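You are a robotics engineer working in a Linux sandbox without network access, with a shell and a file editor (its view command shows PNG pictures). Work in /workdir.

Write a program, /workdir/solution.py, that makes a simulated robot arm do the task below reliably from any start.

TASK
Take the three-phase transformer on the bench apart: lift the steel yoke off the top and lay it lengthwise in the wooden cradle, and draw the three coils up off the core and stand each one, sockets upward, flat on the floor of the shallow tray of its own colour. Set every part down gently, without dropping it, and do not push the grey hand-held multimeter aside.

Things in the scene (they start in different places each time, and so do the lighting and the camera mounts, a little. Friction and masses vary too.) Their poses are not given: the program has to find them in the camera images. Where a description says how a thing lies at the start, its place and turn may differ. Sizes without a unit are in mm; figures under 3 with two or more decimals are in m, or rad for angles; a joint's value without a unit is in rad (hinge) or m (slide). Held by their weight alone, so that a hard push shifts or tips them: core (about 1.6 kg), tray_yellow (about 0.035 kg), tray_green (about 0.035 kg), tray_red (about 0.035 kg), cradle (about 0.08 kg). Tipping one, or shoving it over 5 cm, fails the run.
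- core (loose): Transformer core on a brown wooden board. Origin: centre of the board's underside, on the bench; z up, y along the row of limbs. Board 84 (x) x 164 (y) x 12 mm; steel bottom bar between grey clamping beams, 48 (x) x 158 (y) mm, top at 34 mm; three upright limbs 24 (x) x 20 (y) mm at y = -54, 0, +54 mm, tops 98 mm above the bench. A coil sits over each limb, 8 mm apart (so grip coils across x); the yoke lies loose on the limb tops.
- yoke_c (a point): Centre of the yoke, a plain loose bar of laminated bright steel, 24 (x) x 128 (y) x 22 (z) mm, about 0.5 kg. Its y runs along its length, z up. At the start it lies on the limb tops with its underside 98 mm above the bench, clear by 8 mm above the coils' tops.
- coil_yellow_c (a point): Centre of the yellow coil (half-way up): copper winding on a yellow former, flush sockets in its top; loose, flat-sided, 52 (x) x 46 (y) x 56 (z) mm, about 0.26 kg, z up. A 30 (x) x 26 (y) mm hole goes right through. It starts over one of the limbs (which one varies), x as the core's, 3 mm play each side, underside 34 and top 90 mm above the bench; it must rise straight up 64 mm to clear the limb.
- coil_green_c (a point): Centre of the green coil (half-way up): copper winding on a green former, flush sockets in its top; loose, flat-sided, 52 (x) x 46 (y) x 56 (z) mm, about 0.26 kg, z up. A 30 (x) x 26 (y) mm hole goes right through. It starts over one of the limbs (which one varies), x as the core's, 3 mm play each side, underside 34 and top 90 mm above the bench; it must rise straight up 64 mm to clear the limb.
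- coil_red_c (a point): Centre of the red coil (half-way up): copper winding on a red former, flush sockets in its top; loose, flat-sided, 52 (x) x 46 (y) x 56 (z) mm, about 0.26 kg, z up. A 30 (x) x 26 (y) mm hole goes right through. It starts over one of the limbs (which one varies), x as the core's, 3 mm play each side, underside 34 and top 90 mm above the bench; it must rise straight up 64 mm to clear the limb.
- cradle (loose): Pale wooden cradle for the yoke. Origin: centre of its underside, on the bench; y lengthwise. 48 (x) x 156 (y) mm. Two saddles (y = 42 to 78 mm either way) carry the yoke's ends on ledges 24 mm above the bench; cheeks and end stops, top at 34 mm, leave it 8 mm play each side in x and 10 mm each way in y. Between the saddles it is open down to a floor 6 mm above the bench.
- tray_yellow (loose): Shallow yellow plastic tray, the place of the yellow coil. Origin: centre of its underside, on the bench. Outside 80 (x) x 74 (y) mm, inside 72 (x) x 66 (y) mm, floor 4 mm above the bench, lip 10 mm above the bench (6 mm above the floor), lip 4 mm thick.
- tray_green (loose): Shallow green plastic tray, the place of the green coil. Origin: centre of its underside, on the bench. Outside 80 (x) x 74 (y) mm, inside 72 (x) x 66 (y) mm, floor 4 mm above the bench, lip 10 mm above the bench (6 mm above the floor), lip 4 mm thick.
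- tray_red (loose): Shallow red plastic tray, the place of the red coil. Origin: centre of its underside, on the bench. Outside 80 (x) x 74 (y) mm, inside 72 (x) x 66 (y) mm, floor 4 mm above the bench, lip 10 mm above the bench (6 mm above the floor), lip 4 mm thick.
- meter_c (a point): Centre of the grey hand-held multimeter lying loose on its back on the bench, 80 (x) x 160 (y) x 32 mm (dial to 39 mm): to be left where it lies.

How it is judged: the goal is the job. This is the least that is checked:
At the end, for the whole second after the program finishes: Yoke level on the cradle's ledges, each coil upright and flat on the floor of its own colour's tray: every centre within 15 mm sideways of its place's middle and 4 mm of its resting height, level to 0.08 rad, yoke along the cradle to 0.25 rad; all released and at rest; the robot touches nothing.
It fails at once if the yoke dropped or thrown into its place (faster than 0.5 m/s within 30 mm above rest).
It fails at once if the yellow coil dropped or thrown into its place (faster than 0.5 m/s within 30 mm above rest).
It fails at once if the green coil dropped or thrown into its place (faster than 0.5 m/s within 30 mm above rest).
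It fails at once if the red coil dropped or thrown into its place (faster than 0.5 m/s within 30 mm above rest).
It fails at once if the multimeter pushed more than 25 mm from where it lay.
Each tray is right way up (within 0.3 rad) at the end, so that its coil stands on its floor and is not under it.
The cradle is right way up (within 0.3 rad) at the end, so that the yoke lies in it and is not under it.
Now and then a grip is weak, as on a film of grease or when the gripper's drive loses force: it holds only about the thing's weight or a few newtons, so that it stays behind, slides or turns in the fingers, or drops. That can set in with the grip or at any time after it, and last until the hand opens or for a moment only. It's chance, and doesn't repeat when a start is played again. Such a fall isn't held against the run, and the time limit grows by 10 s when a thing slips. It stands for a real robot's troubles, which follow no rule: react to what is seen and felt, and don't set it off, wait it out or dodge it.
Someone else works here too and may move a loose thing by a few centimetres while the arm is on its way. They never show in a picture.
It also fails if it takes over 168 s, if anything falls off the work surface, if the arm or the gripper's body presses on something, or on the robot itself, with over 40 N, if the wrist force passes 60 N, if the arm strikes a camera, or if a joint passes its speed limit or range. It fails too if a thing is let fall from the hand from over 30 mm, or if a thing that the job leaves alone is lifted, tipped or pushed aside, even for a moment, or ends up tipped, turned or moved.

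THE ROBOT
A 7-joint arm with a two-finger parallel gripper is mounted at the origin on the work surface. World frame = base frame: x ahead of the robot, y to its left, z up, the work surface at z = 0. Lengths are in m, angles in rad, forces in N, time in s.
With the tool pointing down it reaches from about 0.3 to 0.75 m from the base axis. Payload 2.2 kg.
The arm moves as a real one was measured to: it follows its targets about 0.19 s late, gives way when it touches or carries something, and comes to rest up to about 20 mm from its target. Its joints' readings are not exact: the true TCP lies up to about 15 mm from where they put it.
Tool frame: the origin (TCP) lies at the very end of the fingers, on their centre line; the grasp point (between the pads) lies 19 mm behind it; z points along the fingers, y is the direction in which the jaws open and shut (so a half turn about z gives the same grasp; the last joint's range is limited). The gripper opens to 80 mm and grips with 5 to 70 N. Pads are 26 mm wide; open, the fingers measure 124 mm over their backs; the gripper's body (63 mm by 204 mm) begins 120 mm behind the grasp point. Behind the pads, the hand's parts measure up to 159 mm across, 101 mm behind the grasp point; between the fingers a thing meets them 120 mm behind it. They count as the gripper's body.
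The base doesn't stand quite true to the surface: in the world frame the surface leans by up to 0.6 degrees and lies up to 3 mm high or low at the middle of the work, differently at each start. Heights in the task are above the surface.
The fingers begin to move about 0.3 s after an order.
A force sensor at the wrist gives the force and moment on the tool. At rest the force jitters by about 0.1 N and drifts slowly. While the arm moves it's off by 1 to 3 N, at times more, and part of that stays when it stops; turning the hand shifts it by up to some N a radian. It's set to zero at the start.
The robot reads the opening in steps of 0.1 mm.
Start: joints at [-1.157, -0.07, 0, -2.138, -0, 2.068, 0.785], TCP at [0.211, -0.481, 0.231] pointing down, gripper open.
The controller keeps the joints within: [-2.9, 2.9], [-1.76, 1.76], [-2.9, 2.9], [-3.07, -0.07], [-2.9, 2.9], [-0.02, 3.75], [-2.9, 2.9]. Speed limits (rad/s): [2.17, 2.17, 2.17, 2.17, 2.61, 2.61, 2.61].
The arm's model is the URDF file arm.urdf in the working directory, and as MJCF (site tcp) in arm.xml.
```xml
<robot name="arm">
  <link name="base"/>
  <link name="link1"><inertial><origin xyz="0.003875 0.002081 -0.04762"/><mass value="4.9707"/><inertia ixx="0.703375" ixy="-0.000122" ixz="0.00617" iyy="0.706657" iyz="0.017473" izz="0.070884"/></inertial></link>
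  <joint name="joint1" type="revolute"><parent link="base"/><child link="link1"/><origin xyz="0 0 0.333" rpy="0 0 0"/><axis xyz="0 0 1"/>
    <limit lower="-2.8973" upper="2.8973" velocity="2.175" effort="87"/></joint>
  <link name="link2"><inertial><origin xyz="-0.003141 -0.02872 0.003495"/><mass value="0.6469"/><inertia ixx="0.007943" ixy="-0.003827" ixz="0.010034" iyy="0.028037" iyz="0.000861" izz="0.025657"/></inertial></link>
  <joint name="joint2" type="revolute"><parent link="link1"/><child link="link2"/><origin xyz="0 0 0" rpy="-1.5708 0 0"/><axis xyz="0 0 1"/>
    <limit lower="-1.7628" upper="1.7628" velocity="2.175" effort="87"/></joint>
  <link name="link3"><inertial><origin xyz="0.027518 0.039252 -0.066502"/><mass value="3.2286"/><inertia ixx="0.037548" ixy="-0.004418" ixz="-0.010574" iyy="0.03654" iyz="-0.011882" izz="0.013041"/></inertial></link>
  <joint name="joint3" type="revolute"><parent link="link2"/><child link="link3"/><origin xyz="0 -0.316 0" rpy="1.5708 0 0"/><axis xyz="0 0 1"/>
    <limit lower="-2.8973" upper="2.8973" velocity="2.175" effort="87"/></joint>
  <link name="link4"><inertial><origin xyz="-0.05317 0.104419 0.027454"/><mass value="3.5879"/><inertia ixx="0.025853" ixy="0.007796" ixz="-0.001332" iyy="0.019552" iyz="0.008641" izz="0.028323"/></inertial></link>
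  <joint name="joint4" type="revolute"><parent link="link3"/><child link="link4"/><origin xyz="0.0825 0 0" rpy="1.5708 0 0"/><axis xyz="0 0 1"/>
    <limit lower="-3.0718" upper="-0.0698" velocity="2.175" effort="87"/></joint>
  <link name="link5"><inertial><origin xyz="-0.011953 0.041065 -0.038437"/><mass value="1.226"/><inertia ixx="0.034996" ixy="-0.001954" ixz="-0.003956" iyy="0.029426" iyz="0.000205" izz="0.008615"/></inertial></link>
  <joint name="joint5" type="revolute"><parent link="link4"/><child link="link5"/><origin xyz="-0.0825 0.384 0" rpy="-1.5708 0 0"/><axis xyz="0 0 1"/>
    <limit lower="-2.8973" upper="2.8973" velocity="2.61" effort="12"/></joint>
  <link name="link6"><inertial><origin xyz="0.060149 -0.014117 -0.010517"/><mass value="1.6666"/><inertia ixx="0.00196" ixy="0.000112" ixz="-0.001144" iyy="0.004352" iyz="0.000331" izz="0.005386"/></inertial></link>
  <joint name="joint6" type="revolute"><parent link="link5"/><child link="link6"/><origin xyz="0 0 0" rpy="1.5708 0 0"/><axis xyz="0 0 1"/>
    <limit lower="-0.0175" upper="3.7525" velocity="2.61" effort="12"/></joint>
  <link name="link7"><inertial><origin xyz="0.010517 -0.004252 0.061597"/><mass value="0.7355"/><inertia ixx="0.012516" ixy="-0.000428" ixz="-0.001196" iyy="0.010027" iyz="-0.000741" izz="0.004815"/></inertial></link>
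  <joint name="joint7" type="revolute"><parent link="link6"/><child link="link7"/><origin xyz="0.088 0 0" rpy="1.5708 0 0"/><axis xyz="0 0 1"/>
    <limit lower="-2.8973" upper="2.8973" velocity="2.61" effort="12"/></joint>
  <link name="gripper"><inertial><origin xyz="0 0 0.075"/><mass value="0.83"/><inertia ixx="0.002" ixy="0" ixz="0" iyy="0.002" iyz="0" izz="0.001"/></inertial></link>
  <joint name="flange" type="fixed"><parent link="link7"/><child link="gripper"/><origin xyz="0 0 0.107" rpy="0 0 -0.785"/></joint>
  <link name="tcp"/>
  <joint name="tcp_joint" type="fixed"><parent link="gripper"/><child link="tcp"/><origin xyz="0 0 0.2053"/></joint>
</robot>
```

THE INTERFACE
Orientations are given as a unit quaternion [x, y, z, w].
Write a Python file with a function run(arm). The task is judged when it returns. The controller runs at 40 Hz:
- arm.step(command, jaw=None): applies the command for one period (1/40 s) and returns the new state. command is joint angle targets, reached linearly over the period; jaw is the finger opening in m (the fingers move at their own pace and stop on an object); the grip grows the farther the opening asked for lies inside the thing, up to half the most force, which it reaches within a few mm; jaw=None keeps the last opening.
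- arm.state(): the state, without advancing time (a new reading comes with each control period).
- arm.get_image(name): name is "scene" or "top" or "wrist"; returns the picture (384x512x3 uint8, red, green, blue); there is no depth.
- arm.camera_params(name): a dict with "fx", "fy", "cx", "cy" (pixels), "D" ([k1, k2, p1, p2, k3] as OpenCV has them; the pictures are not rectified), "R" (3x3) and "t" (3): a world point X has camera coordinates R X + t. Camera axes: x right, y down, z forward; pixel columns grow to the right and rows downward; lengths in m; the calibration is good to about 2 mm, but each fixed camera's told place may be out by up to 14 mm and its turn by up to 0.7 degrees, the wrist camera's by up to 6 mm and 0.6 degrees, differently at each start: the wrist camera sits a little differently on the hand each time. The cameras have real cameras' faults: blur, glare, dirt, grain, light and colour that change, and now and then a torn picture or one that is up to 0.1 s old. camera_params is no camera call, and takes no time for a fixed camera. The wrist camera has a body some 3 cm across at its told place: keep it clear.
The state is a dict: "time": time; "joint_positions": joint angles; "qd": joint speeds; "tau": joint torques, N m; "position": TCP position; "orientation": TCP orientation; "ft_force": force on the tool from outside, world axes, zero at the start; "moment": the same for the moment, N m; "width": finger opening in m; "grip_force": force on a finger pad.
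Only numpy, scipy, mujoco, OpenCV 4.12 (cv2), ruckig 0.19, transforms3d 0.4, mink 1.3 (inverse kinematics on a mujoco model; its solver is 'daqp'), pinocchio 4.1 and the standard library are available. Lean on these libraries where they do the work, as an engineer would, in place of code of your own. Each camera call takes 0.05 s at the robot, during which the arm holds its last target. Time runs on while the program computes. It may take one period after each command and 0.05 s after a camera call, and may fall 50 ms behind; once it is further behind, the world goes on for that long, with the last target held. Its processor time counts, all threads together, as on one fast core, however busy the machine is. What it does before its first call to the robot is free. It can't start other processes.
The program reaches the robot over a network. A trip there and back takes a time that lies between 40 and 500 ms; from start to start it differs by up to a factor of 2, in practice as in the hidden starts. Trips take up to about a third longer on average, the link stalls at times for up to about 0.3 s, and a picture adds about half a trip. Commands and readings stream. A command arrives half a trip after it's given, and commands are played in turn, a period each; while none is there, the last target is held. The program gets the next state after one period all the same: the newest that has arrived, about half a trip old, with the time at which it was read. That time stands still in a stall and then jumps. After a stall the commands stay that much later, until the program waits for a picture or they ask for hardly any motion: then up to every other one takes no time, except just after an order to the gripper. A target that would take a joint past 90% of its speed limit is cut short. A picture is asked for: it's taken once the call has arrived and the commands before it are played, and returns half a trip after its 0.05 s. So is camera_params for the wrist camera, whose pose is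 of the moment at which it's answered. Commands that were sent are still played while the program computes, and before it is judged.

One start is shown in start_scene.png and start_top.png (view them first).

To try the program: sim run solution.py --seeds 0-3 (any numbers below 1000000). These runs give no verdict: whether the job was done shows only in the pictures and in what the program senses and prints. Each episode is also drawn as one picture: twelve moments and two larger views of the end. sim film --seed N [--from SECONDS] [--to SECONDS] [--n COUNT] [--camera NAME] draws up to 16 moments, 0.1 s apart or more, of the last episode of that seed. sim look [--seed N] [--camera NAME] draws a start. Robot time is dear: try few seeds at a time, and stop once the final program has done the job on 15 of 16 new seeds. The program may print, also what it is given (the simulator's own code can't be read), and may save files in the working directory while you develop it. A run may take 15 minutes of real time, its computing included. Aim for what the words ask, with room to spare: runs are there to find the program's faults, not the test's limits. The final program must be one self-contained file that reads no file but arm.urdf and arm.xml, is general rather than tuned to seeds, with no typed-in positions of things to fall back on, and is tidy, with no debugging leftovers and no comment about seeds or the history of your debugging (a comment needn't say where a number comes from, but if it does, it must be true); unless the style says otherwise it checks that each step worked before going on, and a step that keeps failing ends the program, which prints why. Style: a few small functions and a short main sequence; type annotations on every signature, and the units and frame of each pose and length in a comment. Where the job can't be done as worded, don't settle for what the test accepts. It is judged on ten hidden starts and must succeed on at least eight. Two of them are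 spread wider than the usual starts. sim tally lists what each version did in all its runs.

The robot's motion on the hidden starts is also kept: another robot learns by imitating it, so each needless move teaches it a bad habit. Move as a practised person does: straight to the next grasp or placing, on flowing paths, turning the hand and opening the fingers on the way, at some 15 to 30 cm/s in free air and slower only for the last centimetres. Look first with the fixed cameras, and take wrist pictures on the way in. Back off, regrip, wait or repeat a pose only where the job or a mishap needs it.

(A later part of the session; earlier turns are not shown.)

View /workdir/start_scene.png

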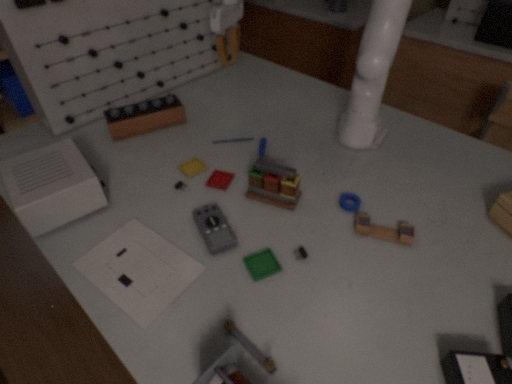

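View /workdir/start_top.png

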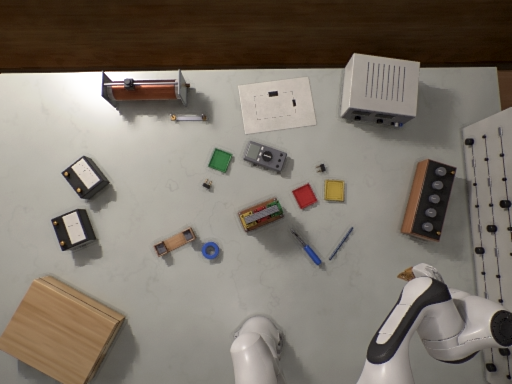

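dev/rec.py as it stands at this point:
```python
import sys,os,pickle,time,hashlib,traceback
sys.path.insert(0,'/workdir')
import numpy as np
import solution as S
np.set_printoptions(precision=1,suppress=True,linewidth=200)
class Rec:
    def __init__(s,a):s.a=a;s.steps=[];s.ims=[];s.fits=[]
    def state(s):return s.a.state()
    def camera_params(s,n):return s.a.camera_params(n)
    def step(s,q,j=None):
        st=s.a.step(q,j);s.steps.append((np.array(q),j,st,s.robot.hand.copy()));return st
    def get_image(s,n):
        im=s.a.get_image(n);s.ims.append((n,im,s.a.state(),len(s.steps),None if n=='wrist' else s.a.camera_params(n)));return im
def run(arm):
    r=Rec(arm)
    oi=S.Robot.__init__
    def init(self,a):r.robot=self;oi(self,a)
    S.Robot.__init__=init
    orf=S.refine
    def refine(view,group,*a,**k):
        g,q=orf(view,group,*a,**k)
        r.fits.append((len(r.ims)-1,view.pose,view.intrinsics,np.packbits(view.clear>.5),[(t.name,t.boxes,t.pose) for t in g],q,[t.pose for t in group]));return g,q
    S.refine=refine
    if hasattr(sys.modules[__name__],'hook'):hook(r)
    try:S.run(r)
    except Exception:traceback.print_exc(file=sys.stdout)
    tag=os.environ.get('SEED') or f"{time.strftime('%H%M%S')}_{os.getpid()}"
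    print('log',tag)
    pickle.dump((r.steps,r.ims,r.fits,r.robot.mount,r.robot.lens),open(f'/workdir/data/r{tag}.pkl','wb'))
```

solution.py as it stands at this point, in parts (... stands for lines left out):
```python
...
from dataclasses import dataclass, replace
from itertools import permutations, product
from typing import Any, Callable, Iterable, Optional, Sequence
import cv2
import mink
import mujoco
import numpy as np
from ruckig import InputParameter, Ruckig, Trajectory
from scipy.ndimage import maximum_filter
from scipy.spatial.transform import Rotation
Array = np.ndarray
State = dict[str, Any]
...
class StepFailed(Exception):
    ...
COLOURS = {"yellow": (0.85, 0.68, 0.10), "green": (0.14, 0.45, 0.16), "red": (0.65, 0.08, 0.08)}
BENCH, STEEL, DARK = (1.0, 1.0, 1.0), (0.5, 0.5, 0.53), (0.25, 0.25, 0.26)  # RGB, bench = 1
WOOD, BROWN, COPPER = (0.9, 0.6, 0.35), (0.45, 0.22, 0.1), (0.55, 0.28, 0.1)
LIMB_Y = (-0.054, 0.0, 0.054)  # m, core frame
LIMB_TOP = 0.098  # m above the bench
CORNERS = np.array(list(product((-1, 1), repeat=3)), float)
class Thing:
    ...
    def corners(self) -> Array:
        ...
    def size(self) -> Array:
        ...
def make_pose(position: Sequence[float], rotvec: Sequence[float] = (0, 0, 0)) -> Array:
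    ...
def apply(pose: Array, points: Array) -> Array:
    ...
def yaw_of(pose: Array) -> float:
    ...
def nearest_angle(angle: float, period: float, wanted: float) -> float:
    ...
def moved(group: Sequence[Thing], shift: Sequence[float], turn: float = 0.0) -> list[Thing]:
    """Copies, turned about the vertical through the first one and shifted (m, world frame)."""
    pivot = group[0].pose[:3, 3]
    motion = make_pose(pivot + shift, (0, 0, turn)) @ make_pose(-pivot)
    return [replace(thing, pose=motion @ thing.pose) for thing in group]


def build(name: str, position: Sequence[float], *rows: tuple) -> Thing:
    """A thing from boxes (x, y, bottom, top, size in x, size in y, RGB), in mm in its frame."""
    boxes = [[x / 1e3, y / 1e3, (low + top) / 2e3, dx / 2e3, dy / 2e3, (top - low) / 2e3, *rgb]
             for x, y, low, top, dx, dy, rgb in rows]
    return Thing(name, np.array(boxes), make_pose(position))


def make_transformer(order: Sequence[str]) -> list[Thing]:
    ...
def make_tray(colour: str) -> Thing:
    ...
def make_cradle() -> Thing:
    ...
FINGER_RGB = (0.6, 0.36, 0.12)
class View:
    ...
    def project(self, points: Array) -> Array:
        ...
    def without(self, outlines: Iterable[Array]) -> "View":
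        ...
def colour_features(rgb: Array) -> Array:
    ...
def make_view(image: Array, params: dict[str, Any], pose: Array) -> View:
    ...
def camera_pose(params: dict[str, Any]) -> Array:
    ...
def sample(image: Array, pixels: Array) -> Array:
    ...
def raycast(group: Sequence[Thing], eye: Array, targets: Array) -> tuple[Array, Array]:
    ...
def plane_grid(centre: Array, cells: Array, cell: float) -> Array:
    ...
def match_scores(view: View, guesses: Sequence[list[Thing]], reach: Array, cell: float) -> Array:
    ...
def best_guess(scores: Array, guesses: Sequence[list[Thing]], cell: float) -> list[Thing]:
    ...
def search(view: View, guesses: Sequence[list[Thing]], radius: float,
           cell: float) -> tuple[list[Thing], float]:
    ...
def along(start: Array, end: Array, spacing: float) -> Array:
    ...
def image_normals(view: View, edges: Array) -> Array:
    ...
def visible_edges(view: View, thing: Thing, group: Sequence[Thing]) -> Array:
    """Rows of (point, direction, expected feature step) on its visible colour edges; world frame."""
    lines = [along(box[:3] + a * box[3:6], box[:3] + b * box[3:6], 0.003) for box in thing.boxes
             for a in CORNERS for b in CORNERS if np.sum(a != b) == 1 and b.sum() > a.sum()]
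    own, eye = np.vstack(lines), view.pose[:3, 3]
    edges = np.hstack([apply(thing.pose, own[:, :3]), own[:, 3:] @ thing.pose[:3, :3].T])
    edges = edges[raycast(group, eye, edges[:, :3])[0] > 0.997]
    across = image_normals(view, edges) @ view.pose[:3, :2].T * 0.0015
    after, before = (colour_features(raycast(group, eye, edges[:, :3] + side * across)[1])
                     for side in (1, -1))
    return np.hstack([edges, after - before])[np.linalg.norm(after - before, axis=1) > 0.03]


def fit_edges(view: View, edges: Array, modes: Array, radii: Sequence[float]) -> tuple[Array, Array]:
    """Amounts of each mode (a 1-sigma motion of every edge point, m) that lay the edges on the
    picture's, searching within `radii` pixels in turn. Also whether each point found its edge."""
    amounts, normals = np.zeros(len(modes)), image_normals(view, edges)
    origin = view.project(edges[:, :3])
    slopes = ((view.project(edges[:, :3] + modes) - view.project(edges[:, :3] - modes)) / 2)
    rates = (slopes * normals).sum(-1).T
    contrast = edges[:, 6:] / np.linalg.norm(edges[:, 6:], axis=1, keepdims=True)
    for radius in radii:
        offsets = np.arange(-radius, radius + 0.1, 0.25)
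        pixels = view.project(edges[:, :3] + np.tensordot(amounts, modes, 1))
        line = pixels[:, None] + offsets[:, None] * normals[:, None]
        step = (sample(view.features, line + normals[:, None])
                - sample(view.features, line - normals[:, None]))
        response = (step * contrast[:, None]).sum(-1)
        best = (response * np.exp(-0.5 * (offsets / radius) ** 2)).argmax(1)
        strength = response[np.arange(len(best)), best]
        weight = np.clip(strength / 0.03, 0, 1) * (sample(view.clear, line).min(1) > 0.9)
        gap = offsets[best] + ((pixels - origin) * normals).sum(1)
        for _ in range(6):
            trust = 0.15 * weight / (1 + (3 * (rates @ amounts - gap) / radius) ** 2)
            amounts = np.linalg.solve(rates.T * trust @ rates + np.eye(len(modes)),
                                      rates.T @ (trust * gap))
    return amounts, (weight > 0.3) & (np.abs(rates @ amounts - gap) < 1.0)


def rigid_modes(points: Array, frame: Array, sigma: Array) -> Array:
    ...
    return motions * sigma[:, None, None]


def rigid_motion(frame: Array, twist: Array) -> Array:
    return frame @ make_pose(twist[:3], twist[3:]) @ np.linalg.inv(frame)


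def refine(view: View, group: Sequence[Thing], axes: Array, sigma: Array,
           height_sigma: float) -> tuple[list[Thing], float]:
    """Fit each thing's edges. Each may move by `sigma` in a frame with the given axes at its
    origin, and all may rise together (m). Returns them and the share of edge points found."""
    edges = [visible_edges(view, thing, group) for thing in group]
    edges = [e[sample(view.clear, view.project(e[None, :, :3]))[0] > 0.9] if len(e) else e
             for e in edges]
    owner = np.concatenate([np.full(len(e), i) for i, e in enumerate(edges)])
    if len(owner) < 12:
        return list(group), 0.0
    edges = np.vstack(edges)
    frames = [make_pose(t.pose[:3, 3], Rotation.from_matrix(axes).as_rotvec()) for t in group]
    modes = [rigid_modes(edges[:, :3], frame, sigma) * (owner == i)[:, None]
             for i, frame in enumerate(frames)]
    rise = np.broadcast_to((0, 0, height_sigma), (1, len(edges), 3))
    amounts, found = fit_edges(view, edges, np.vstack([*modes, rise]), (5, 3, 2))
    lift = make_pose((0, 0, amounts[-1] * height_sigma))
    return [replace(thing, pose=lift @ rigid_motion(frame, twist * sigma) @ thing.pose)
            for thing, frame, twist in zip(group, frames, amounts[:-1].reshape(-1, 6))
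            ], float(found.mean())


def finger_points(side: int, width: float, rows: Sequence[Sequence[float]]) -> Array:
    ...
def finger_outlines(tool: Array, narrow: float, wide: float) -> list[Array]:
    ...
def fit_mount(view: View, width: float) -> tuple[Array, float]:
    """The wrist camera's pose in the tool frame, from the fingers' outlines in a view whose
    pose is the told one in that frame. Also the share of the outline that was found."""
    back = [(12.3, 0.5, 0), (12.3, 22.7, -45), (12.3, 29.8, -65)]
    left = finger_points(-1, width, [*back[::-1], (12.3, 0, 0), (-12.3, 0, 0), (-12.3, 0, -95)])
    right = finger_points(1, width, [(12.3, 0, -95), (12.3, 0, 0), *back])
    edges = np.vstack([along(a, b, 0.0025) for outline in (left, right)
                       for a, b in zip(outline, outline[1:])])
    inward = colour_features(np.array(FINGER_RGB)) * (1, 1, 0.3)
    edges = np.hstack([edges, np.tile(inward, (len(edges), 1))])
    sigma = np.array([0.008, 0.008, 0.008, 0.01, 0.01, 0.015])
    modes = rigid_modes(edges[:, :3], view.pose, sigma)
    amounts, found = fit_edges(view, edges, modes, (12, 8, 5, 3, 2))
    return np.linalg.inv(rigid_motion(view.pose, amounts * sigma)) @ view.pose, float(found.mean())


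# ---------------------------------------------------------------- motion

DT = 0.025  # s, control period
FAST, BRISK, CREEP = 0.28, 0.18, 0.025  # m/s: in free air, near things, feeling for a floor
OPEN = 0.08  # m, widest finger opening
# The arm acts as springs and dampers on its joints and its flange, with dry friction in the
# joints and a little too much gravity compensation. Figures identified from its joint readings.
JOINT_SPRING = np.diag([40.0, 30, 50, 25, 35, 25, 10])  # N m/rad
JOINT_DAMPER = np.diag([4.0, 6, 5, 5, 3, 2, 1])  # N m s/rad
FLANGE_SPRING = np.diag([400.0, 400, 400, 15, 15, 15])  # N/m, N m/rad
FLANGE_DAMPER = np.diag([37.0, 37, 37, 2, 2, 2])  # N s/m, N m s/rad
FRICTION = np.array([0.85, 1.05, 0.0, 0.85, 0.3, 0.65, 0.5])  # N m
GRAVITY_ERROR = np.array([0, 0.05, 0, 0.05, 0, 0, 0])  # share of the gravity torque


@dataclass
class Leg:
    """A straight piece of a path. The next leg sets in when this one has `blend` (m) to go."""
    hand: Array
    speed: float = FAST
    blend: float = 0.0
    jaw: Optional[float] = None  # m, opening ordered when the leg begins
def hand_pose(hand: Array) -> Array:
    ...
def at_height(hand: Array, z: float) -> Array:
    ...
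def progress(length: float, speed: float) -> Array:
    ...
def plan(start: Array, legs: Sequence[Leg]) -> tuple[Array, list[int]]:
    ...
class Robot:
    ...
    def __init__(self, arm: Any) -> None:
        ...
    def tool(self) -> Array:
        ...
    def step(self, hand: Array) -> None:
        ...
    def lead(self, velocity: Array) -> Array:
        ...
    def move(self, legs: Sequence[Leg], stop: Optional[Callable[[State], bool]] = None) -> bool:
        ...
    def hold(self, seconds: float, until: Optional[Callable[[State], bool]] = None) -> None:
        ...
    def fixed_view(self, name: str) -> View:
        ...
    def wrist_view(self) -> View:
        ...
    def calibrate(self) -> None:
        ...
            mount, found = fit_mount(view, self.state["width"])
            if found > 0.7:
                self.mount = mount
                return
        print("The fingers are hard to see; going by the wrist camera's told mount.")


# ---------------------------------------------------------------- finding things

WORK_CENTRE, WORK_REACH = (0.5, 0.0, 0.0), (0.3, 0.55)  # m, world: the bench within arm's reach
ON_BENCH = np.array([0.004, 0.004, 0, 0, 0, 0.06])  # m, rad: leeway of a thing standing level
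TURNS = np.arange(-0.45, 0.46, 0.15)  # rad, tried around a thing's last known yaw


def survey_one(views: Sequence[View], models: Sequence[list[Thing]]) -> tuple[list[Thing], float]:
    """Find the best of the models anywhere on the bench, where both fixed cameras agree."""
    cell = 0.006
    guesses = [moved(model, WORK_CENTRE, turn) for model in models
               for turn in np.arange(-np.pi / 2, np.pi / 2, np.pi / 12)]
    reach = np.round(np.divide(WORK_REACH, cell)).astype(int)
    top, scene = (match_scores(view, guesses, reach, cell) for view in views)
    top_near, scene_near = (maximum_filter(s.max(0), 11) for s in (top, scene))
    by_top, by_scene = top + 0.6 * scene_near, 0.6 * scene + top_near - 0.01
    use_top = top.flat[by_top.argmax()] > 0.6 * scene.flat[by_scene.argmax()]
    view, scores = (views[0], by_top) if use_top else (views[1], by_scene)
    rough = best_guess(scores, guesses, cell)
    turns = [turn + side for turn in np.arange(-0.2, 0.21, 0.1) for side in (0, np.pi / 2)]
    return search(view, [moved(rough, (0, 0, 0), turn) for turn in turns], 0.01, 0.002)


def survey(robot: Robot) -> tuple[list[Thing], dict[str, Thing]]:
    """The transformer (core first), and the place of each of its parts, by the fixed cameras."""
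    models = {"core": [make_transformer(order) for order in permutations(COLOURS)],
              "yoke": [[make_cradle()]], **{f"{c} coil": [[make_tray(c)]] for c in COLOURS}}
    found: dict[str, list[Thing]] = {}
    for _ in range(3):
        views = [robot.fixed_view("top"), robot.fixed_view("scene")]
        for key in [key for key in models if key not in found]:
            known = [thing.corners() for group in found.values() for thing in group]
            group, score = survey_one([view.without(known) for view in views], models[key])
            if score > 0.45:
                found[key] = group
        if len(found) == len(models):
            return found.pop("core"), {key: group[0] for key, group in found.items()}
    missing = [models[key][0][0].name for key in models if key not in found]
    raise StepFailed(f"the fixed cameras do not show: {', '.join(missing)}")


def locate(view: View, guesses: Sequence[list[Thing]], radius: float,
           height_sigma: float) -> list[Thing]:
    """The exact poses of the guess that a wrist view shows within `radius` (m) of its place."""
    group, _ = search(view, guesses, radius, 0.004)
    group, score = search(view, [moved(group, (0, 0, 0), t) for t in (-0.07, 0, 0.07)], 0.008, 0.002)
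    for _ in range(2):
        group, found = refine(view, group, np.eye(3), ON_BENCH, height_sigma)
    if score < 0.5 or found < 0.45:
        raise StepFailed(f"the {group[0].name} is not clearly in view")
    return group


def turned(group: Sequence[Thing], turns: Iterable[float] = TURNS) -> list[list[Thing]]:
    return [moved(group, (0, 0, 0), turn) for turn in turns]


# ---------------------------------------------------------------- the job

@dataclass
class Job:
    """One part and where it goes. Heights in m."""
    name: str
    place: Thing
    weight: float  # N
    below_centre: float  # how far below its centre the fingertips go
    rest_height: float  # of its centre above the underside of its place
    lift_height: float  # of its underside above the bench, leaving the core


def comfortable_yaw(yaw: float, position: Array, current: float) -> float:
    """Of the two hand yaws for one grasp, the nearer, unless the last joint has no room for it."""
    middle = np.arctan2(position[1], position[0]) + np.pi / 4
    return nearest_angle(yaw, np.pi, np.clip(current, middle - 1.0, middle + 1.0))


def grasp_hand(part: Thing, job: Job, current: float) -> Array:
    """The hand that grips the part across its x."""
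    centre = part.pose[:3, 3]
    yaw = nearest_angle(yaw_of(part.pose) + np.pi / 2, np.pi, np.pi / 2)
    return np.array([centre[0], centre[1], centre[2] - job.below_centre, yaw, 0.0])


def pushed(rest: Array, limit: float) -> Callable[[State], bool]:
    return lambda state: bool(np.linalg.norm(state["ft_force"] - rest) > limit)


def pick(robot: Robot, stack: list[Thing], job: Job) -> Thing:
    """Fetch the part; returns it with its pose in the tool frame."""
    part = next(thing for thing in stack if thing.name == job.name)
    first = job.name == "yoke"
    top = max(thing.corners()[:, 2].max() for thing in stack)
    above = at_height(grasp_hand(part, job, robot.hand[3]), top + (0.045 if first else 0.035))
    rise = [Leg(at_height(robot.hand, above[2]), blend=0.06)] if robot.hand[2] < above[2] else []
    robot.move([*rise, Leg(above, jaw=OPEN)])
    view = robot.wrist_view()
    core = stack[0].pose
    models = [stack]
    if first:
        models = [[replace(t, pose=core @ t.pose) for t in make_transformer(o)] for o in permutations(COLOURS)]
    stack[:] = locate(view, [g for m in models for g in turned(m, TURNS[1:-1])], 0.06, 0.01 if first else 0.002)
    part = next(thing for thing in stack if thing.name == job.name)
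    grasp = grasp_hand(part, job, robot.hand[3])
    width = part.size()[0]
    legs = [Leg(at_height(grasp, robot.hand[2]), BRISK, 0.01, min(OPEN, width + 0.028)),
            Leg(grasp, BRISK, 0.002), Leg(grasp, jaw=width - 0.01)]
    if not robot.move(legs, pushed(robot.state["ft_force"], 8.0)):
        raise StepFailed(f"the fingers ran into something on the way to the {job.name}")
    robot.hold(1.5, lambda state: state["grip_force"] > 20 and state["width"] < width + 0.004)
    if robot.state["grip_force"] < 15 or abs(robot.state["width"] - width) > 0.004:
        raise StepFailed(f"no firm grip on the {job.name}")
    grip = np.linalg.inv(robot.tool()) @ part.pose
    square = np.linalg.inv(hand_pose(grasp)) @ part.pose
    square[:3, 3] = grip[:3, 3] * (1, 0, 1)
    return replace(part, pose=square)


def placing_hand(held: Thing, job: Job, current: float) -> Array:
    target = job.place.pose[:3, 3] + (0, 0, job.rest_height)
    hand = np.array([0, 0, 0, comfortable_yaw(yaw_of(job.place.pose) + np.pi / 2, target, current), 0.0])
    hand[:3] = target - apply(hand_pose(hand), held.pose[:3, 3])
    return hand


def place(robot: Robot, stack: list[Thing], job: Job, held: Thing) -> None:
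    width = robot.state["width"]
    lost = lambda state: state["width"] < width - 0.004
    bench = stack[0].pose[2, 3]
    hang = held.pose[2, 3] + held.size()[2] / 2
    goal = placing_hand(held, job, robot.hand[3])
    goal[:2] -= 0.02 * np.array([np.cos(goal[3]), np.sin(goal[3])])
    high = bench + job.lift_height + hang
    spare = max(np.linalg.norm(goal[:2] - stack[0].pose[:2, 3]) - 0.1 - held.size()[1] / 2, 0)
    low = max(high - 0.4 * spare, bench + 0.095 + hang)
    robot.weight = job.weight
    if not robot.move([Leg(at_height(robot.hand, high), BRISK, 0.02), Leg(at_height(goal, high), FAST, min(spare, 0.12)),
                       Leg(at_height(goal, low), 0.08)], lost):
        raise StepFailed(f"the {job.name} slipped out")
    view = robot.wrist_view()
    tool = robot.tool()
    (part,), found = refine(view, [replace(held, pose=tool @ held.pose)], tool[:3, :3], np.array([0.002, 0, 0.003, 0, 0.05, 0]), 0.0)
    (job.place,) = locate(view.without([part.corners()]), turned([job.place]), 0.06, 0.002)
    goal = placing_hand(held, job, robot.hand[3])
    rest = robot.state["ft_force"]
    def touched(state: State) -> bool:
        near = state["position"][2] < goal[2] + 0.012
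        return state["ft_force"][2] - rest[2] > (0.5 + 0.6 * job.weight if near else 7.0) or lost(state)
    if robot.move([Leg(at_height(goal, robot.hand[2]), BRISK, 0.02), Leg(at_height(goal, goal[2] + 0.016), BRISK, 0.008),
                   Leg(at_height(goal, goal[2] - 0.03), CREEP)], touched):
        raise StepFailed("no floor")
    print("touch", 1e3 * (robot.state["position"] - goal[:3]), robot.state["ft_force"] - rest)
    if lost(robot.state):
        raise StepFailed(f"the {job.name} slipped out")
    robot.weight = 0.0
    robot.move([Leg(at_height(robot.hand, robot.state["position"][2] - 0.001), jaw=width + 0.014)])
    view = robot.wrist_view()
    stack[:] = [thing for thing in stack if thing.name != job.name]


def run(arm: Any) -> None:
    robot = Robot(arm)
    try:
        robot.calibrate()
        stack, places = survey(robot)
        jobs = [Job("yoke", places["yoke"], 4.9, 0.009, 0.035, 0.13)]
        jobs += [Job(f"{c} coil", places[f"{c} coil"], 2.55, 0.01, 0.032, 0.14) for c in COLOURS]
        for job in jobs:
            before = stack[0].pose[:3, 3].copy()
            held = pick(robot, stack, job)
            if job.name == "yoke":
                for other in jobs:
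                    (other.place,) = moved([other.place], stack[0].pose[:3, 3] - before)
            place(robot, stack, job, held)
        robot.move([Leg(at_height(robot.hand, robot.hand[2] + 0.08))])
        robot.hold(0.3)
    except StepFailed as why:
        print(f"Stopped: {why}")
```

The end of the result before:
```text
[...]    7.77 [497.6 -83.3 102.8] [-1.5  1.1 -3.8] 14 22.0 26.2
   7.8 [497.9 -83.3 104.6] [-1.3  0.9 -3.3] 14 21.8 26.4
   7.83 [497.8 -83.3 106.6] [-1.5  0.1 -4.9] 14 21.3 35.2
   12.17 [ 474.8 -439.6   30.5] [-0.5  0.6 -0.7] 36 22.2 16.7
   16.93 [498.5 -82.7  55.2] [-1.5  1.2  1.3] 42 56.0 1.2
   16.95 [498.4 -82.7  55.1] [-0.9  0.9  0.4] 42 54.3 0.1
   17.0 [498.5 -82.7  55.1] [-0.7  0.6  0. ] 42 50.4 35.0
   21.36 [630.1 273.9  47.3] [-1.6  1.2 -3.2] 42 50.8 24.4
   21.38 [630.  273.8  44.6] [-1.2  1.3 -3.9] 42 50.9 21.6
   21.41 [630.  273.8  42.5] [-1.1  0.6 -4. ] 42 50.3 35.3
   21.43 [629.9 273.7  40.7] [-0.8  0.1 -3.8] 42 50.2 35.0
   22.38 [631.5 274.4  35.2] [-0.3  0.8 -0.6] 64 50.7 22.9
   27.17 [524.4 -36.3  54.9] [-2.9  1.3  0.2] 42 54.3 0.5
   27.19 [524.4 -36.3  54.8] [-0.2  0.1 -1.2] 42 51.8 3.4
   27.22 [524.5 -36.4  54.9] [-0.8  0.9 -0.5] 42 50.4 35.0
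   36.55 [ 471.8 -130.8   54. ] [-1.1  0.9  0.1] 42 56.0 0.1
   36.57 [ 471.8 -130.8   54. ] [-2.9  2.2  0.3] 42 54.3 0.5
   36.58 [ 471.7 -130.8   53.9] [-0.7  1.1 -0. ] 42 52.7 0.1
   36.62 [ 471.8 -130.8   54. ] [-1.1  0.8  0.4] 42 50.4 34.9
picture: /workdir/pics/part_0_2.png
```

```bash
cd /workdir; python - <<'E'
s=open('solution.py').read()
s=s[:s.index("# ---------------------------------------------------------------- finding things")]
s=s.replace('''        response = (step * contrast[:, None]).sum(-1)
''','''        response = (step * contrast[:, None]).sum(-1)
        response[grey] = np.abs(response[grey])  # steel may look lighter or darker than the bench
''').replace('''    for radius in radii:
        offsets''','''    grey = np.abs(contrast[:, 2]) > 0.9
    for radius in radii:
        offsets''')
s=s.replace('''def refine(view: View, group: Sequence[Thing], axes: Array, sigma: Array,
           height_sigma: float) -> tuple[list[Thing], float]:
    """Fit each thing's edges. Each may move by `sigma` in a frame with the given axes at its
    origin, and all may rise together (m). Returns them and the share of edge points found."""
    edges = [visible_edges(view, thing, group) for thing in group]
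    edges = [e[sample(view.clear, view.project(e[None, :, :3]))[0] > 0.9] if len(e) else e
             for e in edges]
''','''def refine(view: View, group: Sequence[Thing], sigma: Array, height_sigma: float = 0.0,
           axes: Array = np.eye(3), others: Sequence[Thing] = ()) -> tuple[list[Thing], float]:
    """Fit the things' edges among others that stay put. Each may move by `sigma` (m, rad) in the
    given axes, and all may rise together (m). Returns them and the share of edge points found."""
    edges = [visible_edges(view, thing, [*group, *others]) for thing in group]
''')
s=s.replace('''    edges = edges[raycast(group, eye, edges[:, :3])[0] > 0.997]
''','''    unmasked = sample(view.clear, view.project(edges[None, :, :3]))[0] > 0.9
    edges = edges[unmasked & (raycast(group, eye, edges[:, :3])[0] > 0.997)]
''')
s=s.replace('''def build(name''','''def turned(group: Sequence[Thing], turns: Iterable[float]) -> list[list[Thing]]:
    return [moved(group, (0, 0, 0), turn) for turn in turns]


def build(name''')
s=s.replace('''    jaw: Optional[float] = None  # m, opening ordered when the leg begins''','''    jaw: Optional[float] = None  # m, opening ordered when the leg begins''')
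s+='''# ---------------------------------------------------------------- finding things

WORK_CENTRE, WORK_REACH = (0.5, 0.0, 0.0), (0.3, 0.55)  # m, world: the bench within arm's reach
LEVEL = np.array([0.004, 0.004, 0, 0, 0, 0.06])  # m, rad, world axes: leeway of a level thing
ASKEW = np.array([0.004, 0.004, 0.005, 0.06, 0.06, 0.06])  # the same for one that may lean
IN_HAND = np.array([0.003, 0, 0.004, 0, 0.06, 0])  # the same in tool axes, between the pads
TURNS = np.arange(-0.45, 0.46, 0.15)  # rad, tried around a thing's last known yaw


@dataclass
class Job:
    """One part and its place."""
    part: str
    place: str
    weight: float  # N
    room: tuple[float, float]  # m, half the inside of the place along its x and y
    rest_height: float  # m, of the part's centre in its place's frame
    lift_height: float  # m, of its underside above the bench as it leaves the core
    grip: Optional[Array] = None  # the part's pose in the tool frame while it is held
    astray: bool = False  # it is only known to be somewhere near its last pose


@dataclass
class World:
    things: dict[str, Thing]
    on_core: list[str]  # the core itself, then the parts that are still on it
    seen_close: bool = False  # whether the wrist camera has seen the core yet

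    def stack(self) -> list[Thing]:
        return [self.things[name] for name in self.on_core]

    def update(self, group: Iterable[Thing]) -> None:
        self.things.update({thing.name: thing for thing in group})

    def bench(self) -> float:
        """Height of the bench (m, world frame)."""
        return float(self.things["core"].pose[2, 3])


def survey_one(views: Sequence[View], models: Sequence[list[Thing]]) -> tuple[list[Thing], float]:
    """Find the best of the models anywhere on the bench, where top and scene views agree."""
    cell = 0.008
    guesses = [moved(model, WORK_CENTRE, turn) for model in models
               for turn in np.arange(-np.pi / 2, np.pi / 2, np.pi / 10)]
    reach = np.round(np.divide(WORK_REACH, cell)).astype(int)
    top, scene = (trust * match_scores(view, guesses, reach, cell)
                  for view, trust in zip(views, (1.0, 0.6)))
    top_near, scene_near = (maximum_filter(scores.max(0), 9) for scores in (top, scene))
    by_top, by_scene = top + scene_near, scene + top_near
    use_top = top.flat[by_top.argmax()] > scene.flat[by_scene.argmax()]
    view, scores = (views[0], by_top) if use_top else (views[1], by_scene)
    turns = [turn + side for turn in np.arange(-0.2, 0.21, 0.1) for side in (0, np.pi / 2)]
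    return search(view, turned(best_guess(scores, guesses, cell), turns), 0.01, 0.002)


def survey(robot: Robot) -> World:
    """Everything that the job needs, as the fixed cameras show it."""
    wanted = [[make_transformer(order) for order in permutations(COLOURS)],
              *([[make_tray(colour)]] for colour in COLOURS), [[make_cradle()]]]
    world = World({}, [thing.name for thing in wanted[0][0]])
    for _ in range(3):
        views = [robot.fixed_view("top"), robot.fixed_view("scene")]
        for models in wanted:
            known = [thing.corners() for thing in world.things.values()]
            group, score = survey_one([view.without(known) for view in views], models)
            if score > 0.4:
                world.update(group)
        wanted = [models for models in wanted if models[0][0].name not in world.things]
        if not wanted:
            return world
    raise StepFailed(f"the fixed cameras do not show the {wanted[0][0][0].name}")


def locate(view: View, guesses: Sequence[list[Thing]], radius: float,
           height_sigma: float) -> list[Thing]:
    """The exact poses of the guess that a wrist view shows within `radius` (m) of its place."""
    group, _ = search(view, guesses, radius, 0.004)
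    group, score = search(view, turned(group, (-0.07, 0, 0.07)), 0.008, 0.002)
    for _ in range(2):
        group, found = refine(view, group, LEVEL, height_sigma)
    if score < 0.45 or found < 0.45:
        raise StepFailed(f"the {group[0].name} is not clearly in view")
    return group


def locate_stack(view: View, world: World) -> None:
    """Update the core and what is on it. The first close look also settles the order of the
    coils, and corrects the fixed camera's error for all the other things."""
    if world.seen_close:
        world.update(locate(view, turned(world.stack(), TURNS[1:-1]), 0.07, 0.002))
        return
    core = world.things["core"].pose
    models = [[replace(thing, pose=core @ thing.pose) for thing in make_transformer(order)]
              for order in permutations(COLOURS)]
    stack = locate(view, [g for model in models for g in turned(model, TURNS[1:-1])], 0.07, 0.01)
    error = np.clip(stack[0].pose[:3, 3] - core[:3, 3], -0.03, 0.03)
    world.update(moved(list(world.things.values()), error) + stack)
    world.seen_close = True


def find_stray(view: View, world: World, job: Job) -> None:
    raise StepFailed("stray")


def in_place(world: World, job: Job) -> bool:
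    """Whether the part, as last seen, stands upright within the walls of its place."""
    part = world.things[job.part]
    pose = np.linalg.inv(world.things[job.place].pose) @ part.pose
    extent = np.abs(replace(part, pose=pose).corners()[:, :2]).max(0)
    return bool(pose[2, 2] > np.cos(0.15) and abs(pose[2, 3] - job.rest_height) < 0.012
                and np.all(extent < np.add(job.room, 0.001)))


def check_grip(view: View, tool: Array, part: Thing, grip: Array) -> Array:
    """The part's pose in the tool frame: `grip`, unless the view shows it has slid or turned."""
    (seen,), found = refine(view, [replace(part, pose=tool @ grip)], IN_HAND, axes=tool[:3, :3])
    return grip


# ---------------------------------------------------------------- the job

def hand_yaw(yaw: float, position: Array, current: float) -> float:
    """Of the two yaws for one grasp, the nearer, unless the last joint has little room for it."""
    middle = np.arctan2(position[1], position[0]) + np.pi / 4
    return nearest_angle(yaw, np.pi, np.clip(current, middle - 1.0, middle + 1.0))


def grasp_hand(part: Thing) -> Array:
    """The hand that grips the part across its x, with the fingertips a little below its centre."""
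    centre = part.pose[:3, 3]
    yaw = hand_yaw(yaw_of(part.pose) + np.pi / 2, centre, np.pi / 2)
    return np.array([*centre[:2], centre[2] - 0.009, yaw, 0.0])


def placing_hand(world: World, job: Job, current_yaw: float) -> Array:
    """The hand that holds the part level at rest in the middle of its place."""
    place = world.things[job.place].pose
    target = place[:3, 3] + (0, 0, job.rest_height)
    hand = np.array([0, 0, 0, hand_yaw(yaw_of(place) + np.pi / 2, target, current_yaw), 0.0])
    hand[:3] = target - apply(hand_pose(hand), job.grip[:3, 3])
    return hand


def approach(robot: Robot, world: World, job: Job) -> None:
    """Come in above the part, opening the fingers on the way, and see exactly where it is."""
    top = max(thing.corners()[:, 2].max() for thing in world.stack())
    above = at_height(grasp_hand(world.things[job.part]), top + (0.08 if job.astray else 0.04))
    rise = [Leg(at_height(robot.hand, above[2]), blend=0.06)] if robot.hand[2] < above[2] else []
    robot.move([*rise, Leg(above, jaw=OPEN)])
    view = robot.wrist_view()
    if job.astray:
        find_stray(view, world, job)
    else:
        locate_stack(view, world)


def grasp(robot: Robot, world: World, job: Job) -> None:
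    """Go down around the part, closing the fingers as the hand arrives."""
    part, rest = world.things[job.part], robot.state["ft_force"]
    hand, width = grasp_hand(part), part.size()[0]
    legs = [Leg(at_height(hand, robot.hand[2]), BRISK, 0.01, min(OPEN, width + 0.028)),
            Leg(hand, BRISK, 0.01), Leg(hand, jaw=width - 0.01)]
    arrived = robot.move(legs, lambda state: np.linalg.norm(state["ft_force"] - rest) > 8)
    if arrived:
        robot.hold(1.5, lambda state: state["grip_force"] > 20)
    if not arrived or robot.state["grip_force"] < 15 or abs(robot.state["width"] - width) > 0.004:
        robot.jaw = min(OPEN, width + 0.028)
        robot.hold(0.5)
        raise StepFailed("the grip is not firm" if arrived else "the fingers ran into something")
    job.grip = np.linalg.inv(hand_pose(hand)) @ part.pose
    job.grip[:3, 3] = apply(np.linalg.inv(robot.tool()), part.pose[:3, 3]) * (1, 0, 1)
    robot.weight = job.weight


def fingers_empty(state: State, jaw: float) -> bool:
    """Whether the fingers have shut nearly to the opening (m) asked for, 10 mm inside the part."""
    return bool(state["width"] < jaw + 0.004)


def lose(robot: Robot, world: World, job: Job, tool: Array) -> None:
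    """Note that the part left the fingers, or the place it was meant for, at this tool pose."""
    world.update([replace(world.things[job.part], pose=tool @ job.grip)])
    world.on_core = [name for name in world.on_core if name != job.part]
    job.grip, job.astray, robot.weight = None, True, 0.0


def carry(robot: Robot, world: World, job: Job, stand_off: float) -> None:
    """Lift the part clear and swing it over to above its place, `stand_off` (m) further back
    and higher than usual, and see exactly where the place is."""
    part = world.things[job.part]
    goal = placing_hand(world, job, robot.hand[3])
    ahead = np.array([np.cos(goal[3]), np.sin(goal[3])])  # the camera's side of the hand
    goal[:2] -= ahead * (stand_off + np.clip(0.1 * ahead @ (goal - robot.hand)[:2], 0, 0.02))
    hang = world.bench() + job.grip[2, 3] + part.size()[2] / 2
    beyond_core = np.linalg.norm(goal[:2] - world.things["core"].pose[:2, 3]) - 0.1
    glide = np.clip(beyond_core - part.size()[1] / 2, 0, 0.12)
    high = hang + job.lift_height
    low = max(high - 0.4 * glide, hang + 0.095 + stand_off)
    legs = [Leg(at_height(robot.hand, high), BRISK, 0.02), Leg(at_height(goal, high), FAST, glide),
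            Leg(at_height(goal, low), 0.1)]
    if not robot.move(legs, lambda state: fingers_empty(state, robot.jaw)):
        lose(robot, world, job, robot.tool())
        raise StepFailed("it slipped out of the fingers")
    world.on_core = [name for name in world.on_core if name != job.part]
    view = robot.wrist_view()
    job.grip = check_grip(view, robot.tool(), part, job.grip)
    view = view.without([replace(part, pose=robot.tool() @ job.grip).corners()])
    world.update(locate(view, turned([world.things[job.place]], TURNS), 0.07 + stand_off, 0.003))


def set_down(robot: Robot, world: World, job: Job) -> None:
    """Lower the part until the wrist feels it stand, let go, and check it in a picture."""
    goal, rest = placing_hand(world, job, robot.hand[3]), robot.state["ft_force"][2]

    def touched(state: State) -> bool:
        limit = 3.0 if state["position"][2] < goal[2] + 0.015 else 6.0
        return state["ft_force"][2] - rest > limit or fingers_empty(state, robot.jaw)

    legs = [Leg(at_height(goal, robot.hand[2]), BRISK, 0.03),
            Leg(at_height(goal, goal[2] + 0.014), BRISK, 0.012),
            Leg(at_height(goal, goal[2] - 0.03), CREEP)]
    if robot.move(legs, touched):
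        raise StepFailed(f"no floor was felt in the {job.place}")
    if fingers_empty(robot.state, robot.jaw):
        lose(robot, world, job, robot.tool())
        raise StepFailed("it slipped out of the fingers")
    print("touch", 1e3 * (robot.state["position"] - goal[:3]))
    standing = at_height(robot.hand, robot.state["position"][2] - 0.001)
    robot.weight = 0.0
    robot.move([Leg(standing, jaw=robot.jaw + 0.022)])
    view = robot.wrist_view()
    lose(robot, world, job, at_rest := hand_pose(goal))
    place, part = world.things[job.place], world.things[job.part]
    (place,), _ = search(view.without([part.corners()]), [[place]], 0.04, 0.002)
    group, found = refine(view, [place, part], LEVEL, 0.003)
    world.update(group)
    print("check", round(found, 2), 1e3 * (np.linalg.inv(group[0].pose) @ group[1].pose)[:3, 3])
    if found < 0.4 or not in_place(world, job):
        raise StepFailed(f"it is not seen to stand in the {job.place}")
    job.astray = False


def transfer(robot: Robot, world: World, job: Job) -> None:
    """Bring one part to its place, carrying on from wherever a failed step left it."""
    for _ in range(6):
        try:
            stand_off = 0.0 if job.grip is None else 0.04
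            if job.grip is None:
                approach(robot, world, job)
                if in_place(world, job):
                    return
                grasp(robot, world, job)
            carry(robot, world, job, stand_off)
            set_down(robot, world, job)
            return
        except StepFailed as why:
            print(f"{job.part}: {why}")
    raise StepFailed(f"the {job.part} could not be brought to the {job.place}")


def make_jobs(world: World) -> list[Job]:
    """The yoke, then the coils; the farthest tray comes last, as it needs no way back."""
    coils = [Job(f"{c} coil", f"{c} tray", 2.55, (0.036, 0.033), 0.032, 0.14) for c in COLOURS]
    core = world.things["core"].pose[:3, 3]
    coils.sort(key=lambda job: np.linalg.norm(world.things[job.place].pose[:3, 3] - core))
    return [Job("yoke", "cradle", 4.9, (0.02, 0.074), 0.035, 0.13), *coils]


def run(arm: Any) -> None:
    robot = Robot(arm)
    try:
        robot.calibrate()
        world = survey(robot)
        for job in make_jobs(world):
            transfer(robot, world, job)
        robot.move([Leg(at_height(robot.hand, robot.hand[2] + 0.07))])
    except StepFailed as why:
        print(f"Stopped: {why}")
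    robot.hold(0.3)
'''
open('solution.py','w').write(s)
E
sim run dev/rec.py --seeds 3-6
```

```text
seed 3: ran (43.73 s, 1.88 s of it while the program computed)
  peaks (forces smoothed over 0.04 s; joint_speed as a share of its limit): {'wrist_N': 7.49, 'joint_speed': 0.34}; upsets: ['cradle was moved 25 mm at 3.0 s']
  printed:
    touch [-0.7  1.1 -1.2]
    check 0.87 [ 0.3 -2.4 35. ]
    touch [-0.4  0.9  3.5]
    check 0.81 [ 0.3 -1.8 32. ]
    touch [-1.1 -0.2  1.4]
    check 0.87 [-0.2 -1.4 32. ]
    touch [-0.3  0.8  0. ]
    check 0.79 [ 0.  -2.2 32. ]
    log 080607_9251
seed 4: ran (45.65 s, 2.58 s of it while the program computed)
  peaks (forces smoothed over 0.04 s; joint_speed as a share of its limit): {'wrist_N': 6.56, 'joint_speed': 0.53}
  printed:
    touch [0.3 2.1 0.4]
    check 0.88 [ 1.2  1.1 35. ]
    touch [-1.1  0.3  2.2]
    check 0.78 [ 0.5 -0.8 32. ]
    touch [-0.8 -0.6  1. ]
    check 0.81 [ 0.9 -3.4 32. ]
    touch [-0.4 -0.1  0.1]
    check 0.65 [ 1.9 -4.2 32. ]
    log 080609_9253
seed 5: ran (17.87 s, 1.62 s of it while the program computed)
  peaks (forces smoothed over 0.04 s; joint_speed as a share of its limit): {'wrist_N': 6.99, 'joint_speed': 0.32}
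  printed:
    touch [-0.7  1.4  5.3]
    check 0.87 [-0.1 18.7 35. ]
    yoke: it is not seen to stand in the cradle
    yoke: stray
    yoke: stray
    yoke: stray
    yoke: stray
    yoke: stray
    Stopped: the yoke could not be brought to the cradle
    log 080530_9256
seed 6: ran (47.17 s, 1.43 s of it while the program computed)
  peaks (forces smoothed over 0.04 s; joint_speed as a share of its limit): {'wrist_N': 7.77, 'joint_speed': 0.48}
  printed:
    touch [-0.5  1.5  2.7]
    check 0.82 [ 0.6  1.9 35. ]
    touch [-1.  -0.  -0.2]
    check 0.66 [-0.3 -0.7 32. ]
    touch [-1.   0.4 -0.5]
    check 0.85 [ 0.1 -0.8 32. ]
    touch [-0.6  0.4 -0.7]
    check 0.69 [ 0.2 -1.  32. ]
    log 080616_9254
seed 3 drawn, picture: /workdir/pics/film_9_3.png
seed 4 drawn, picture: /workdir/pics/film_9_4.png
seed 5 drawn, picture: /workdir/pics/film_9_5.png
seed 6 drawn, picture: /workdir/pics/film_9_6.png
4 run
```

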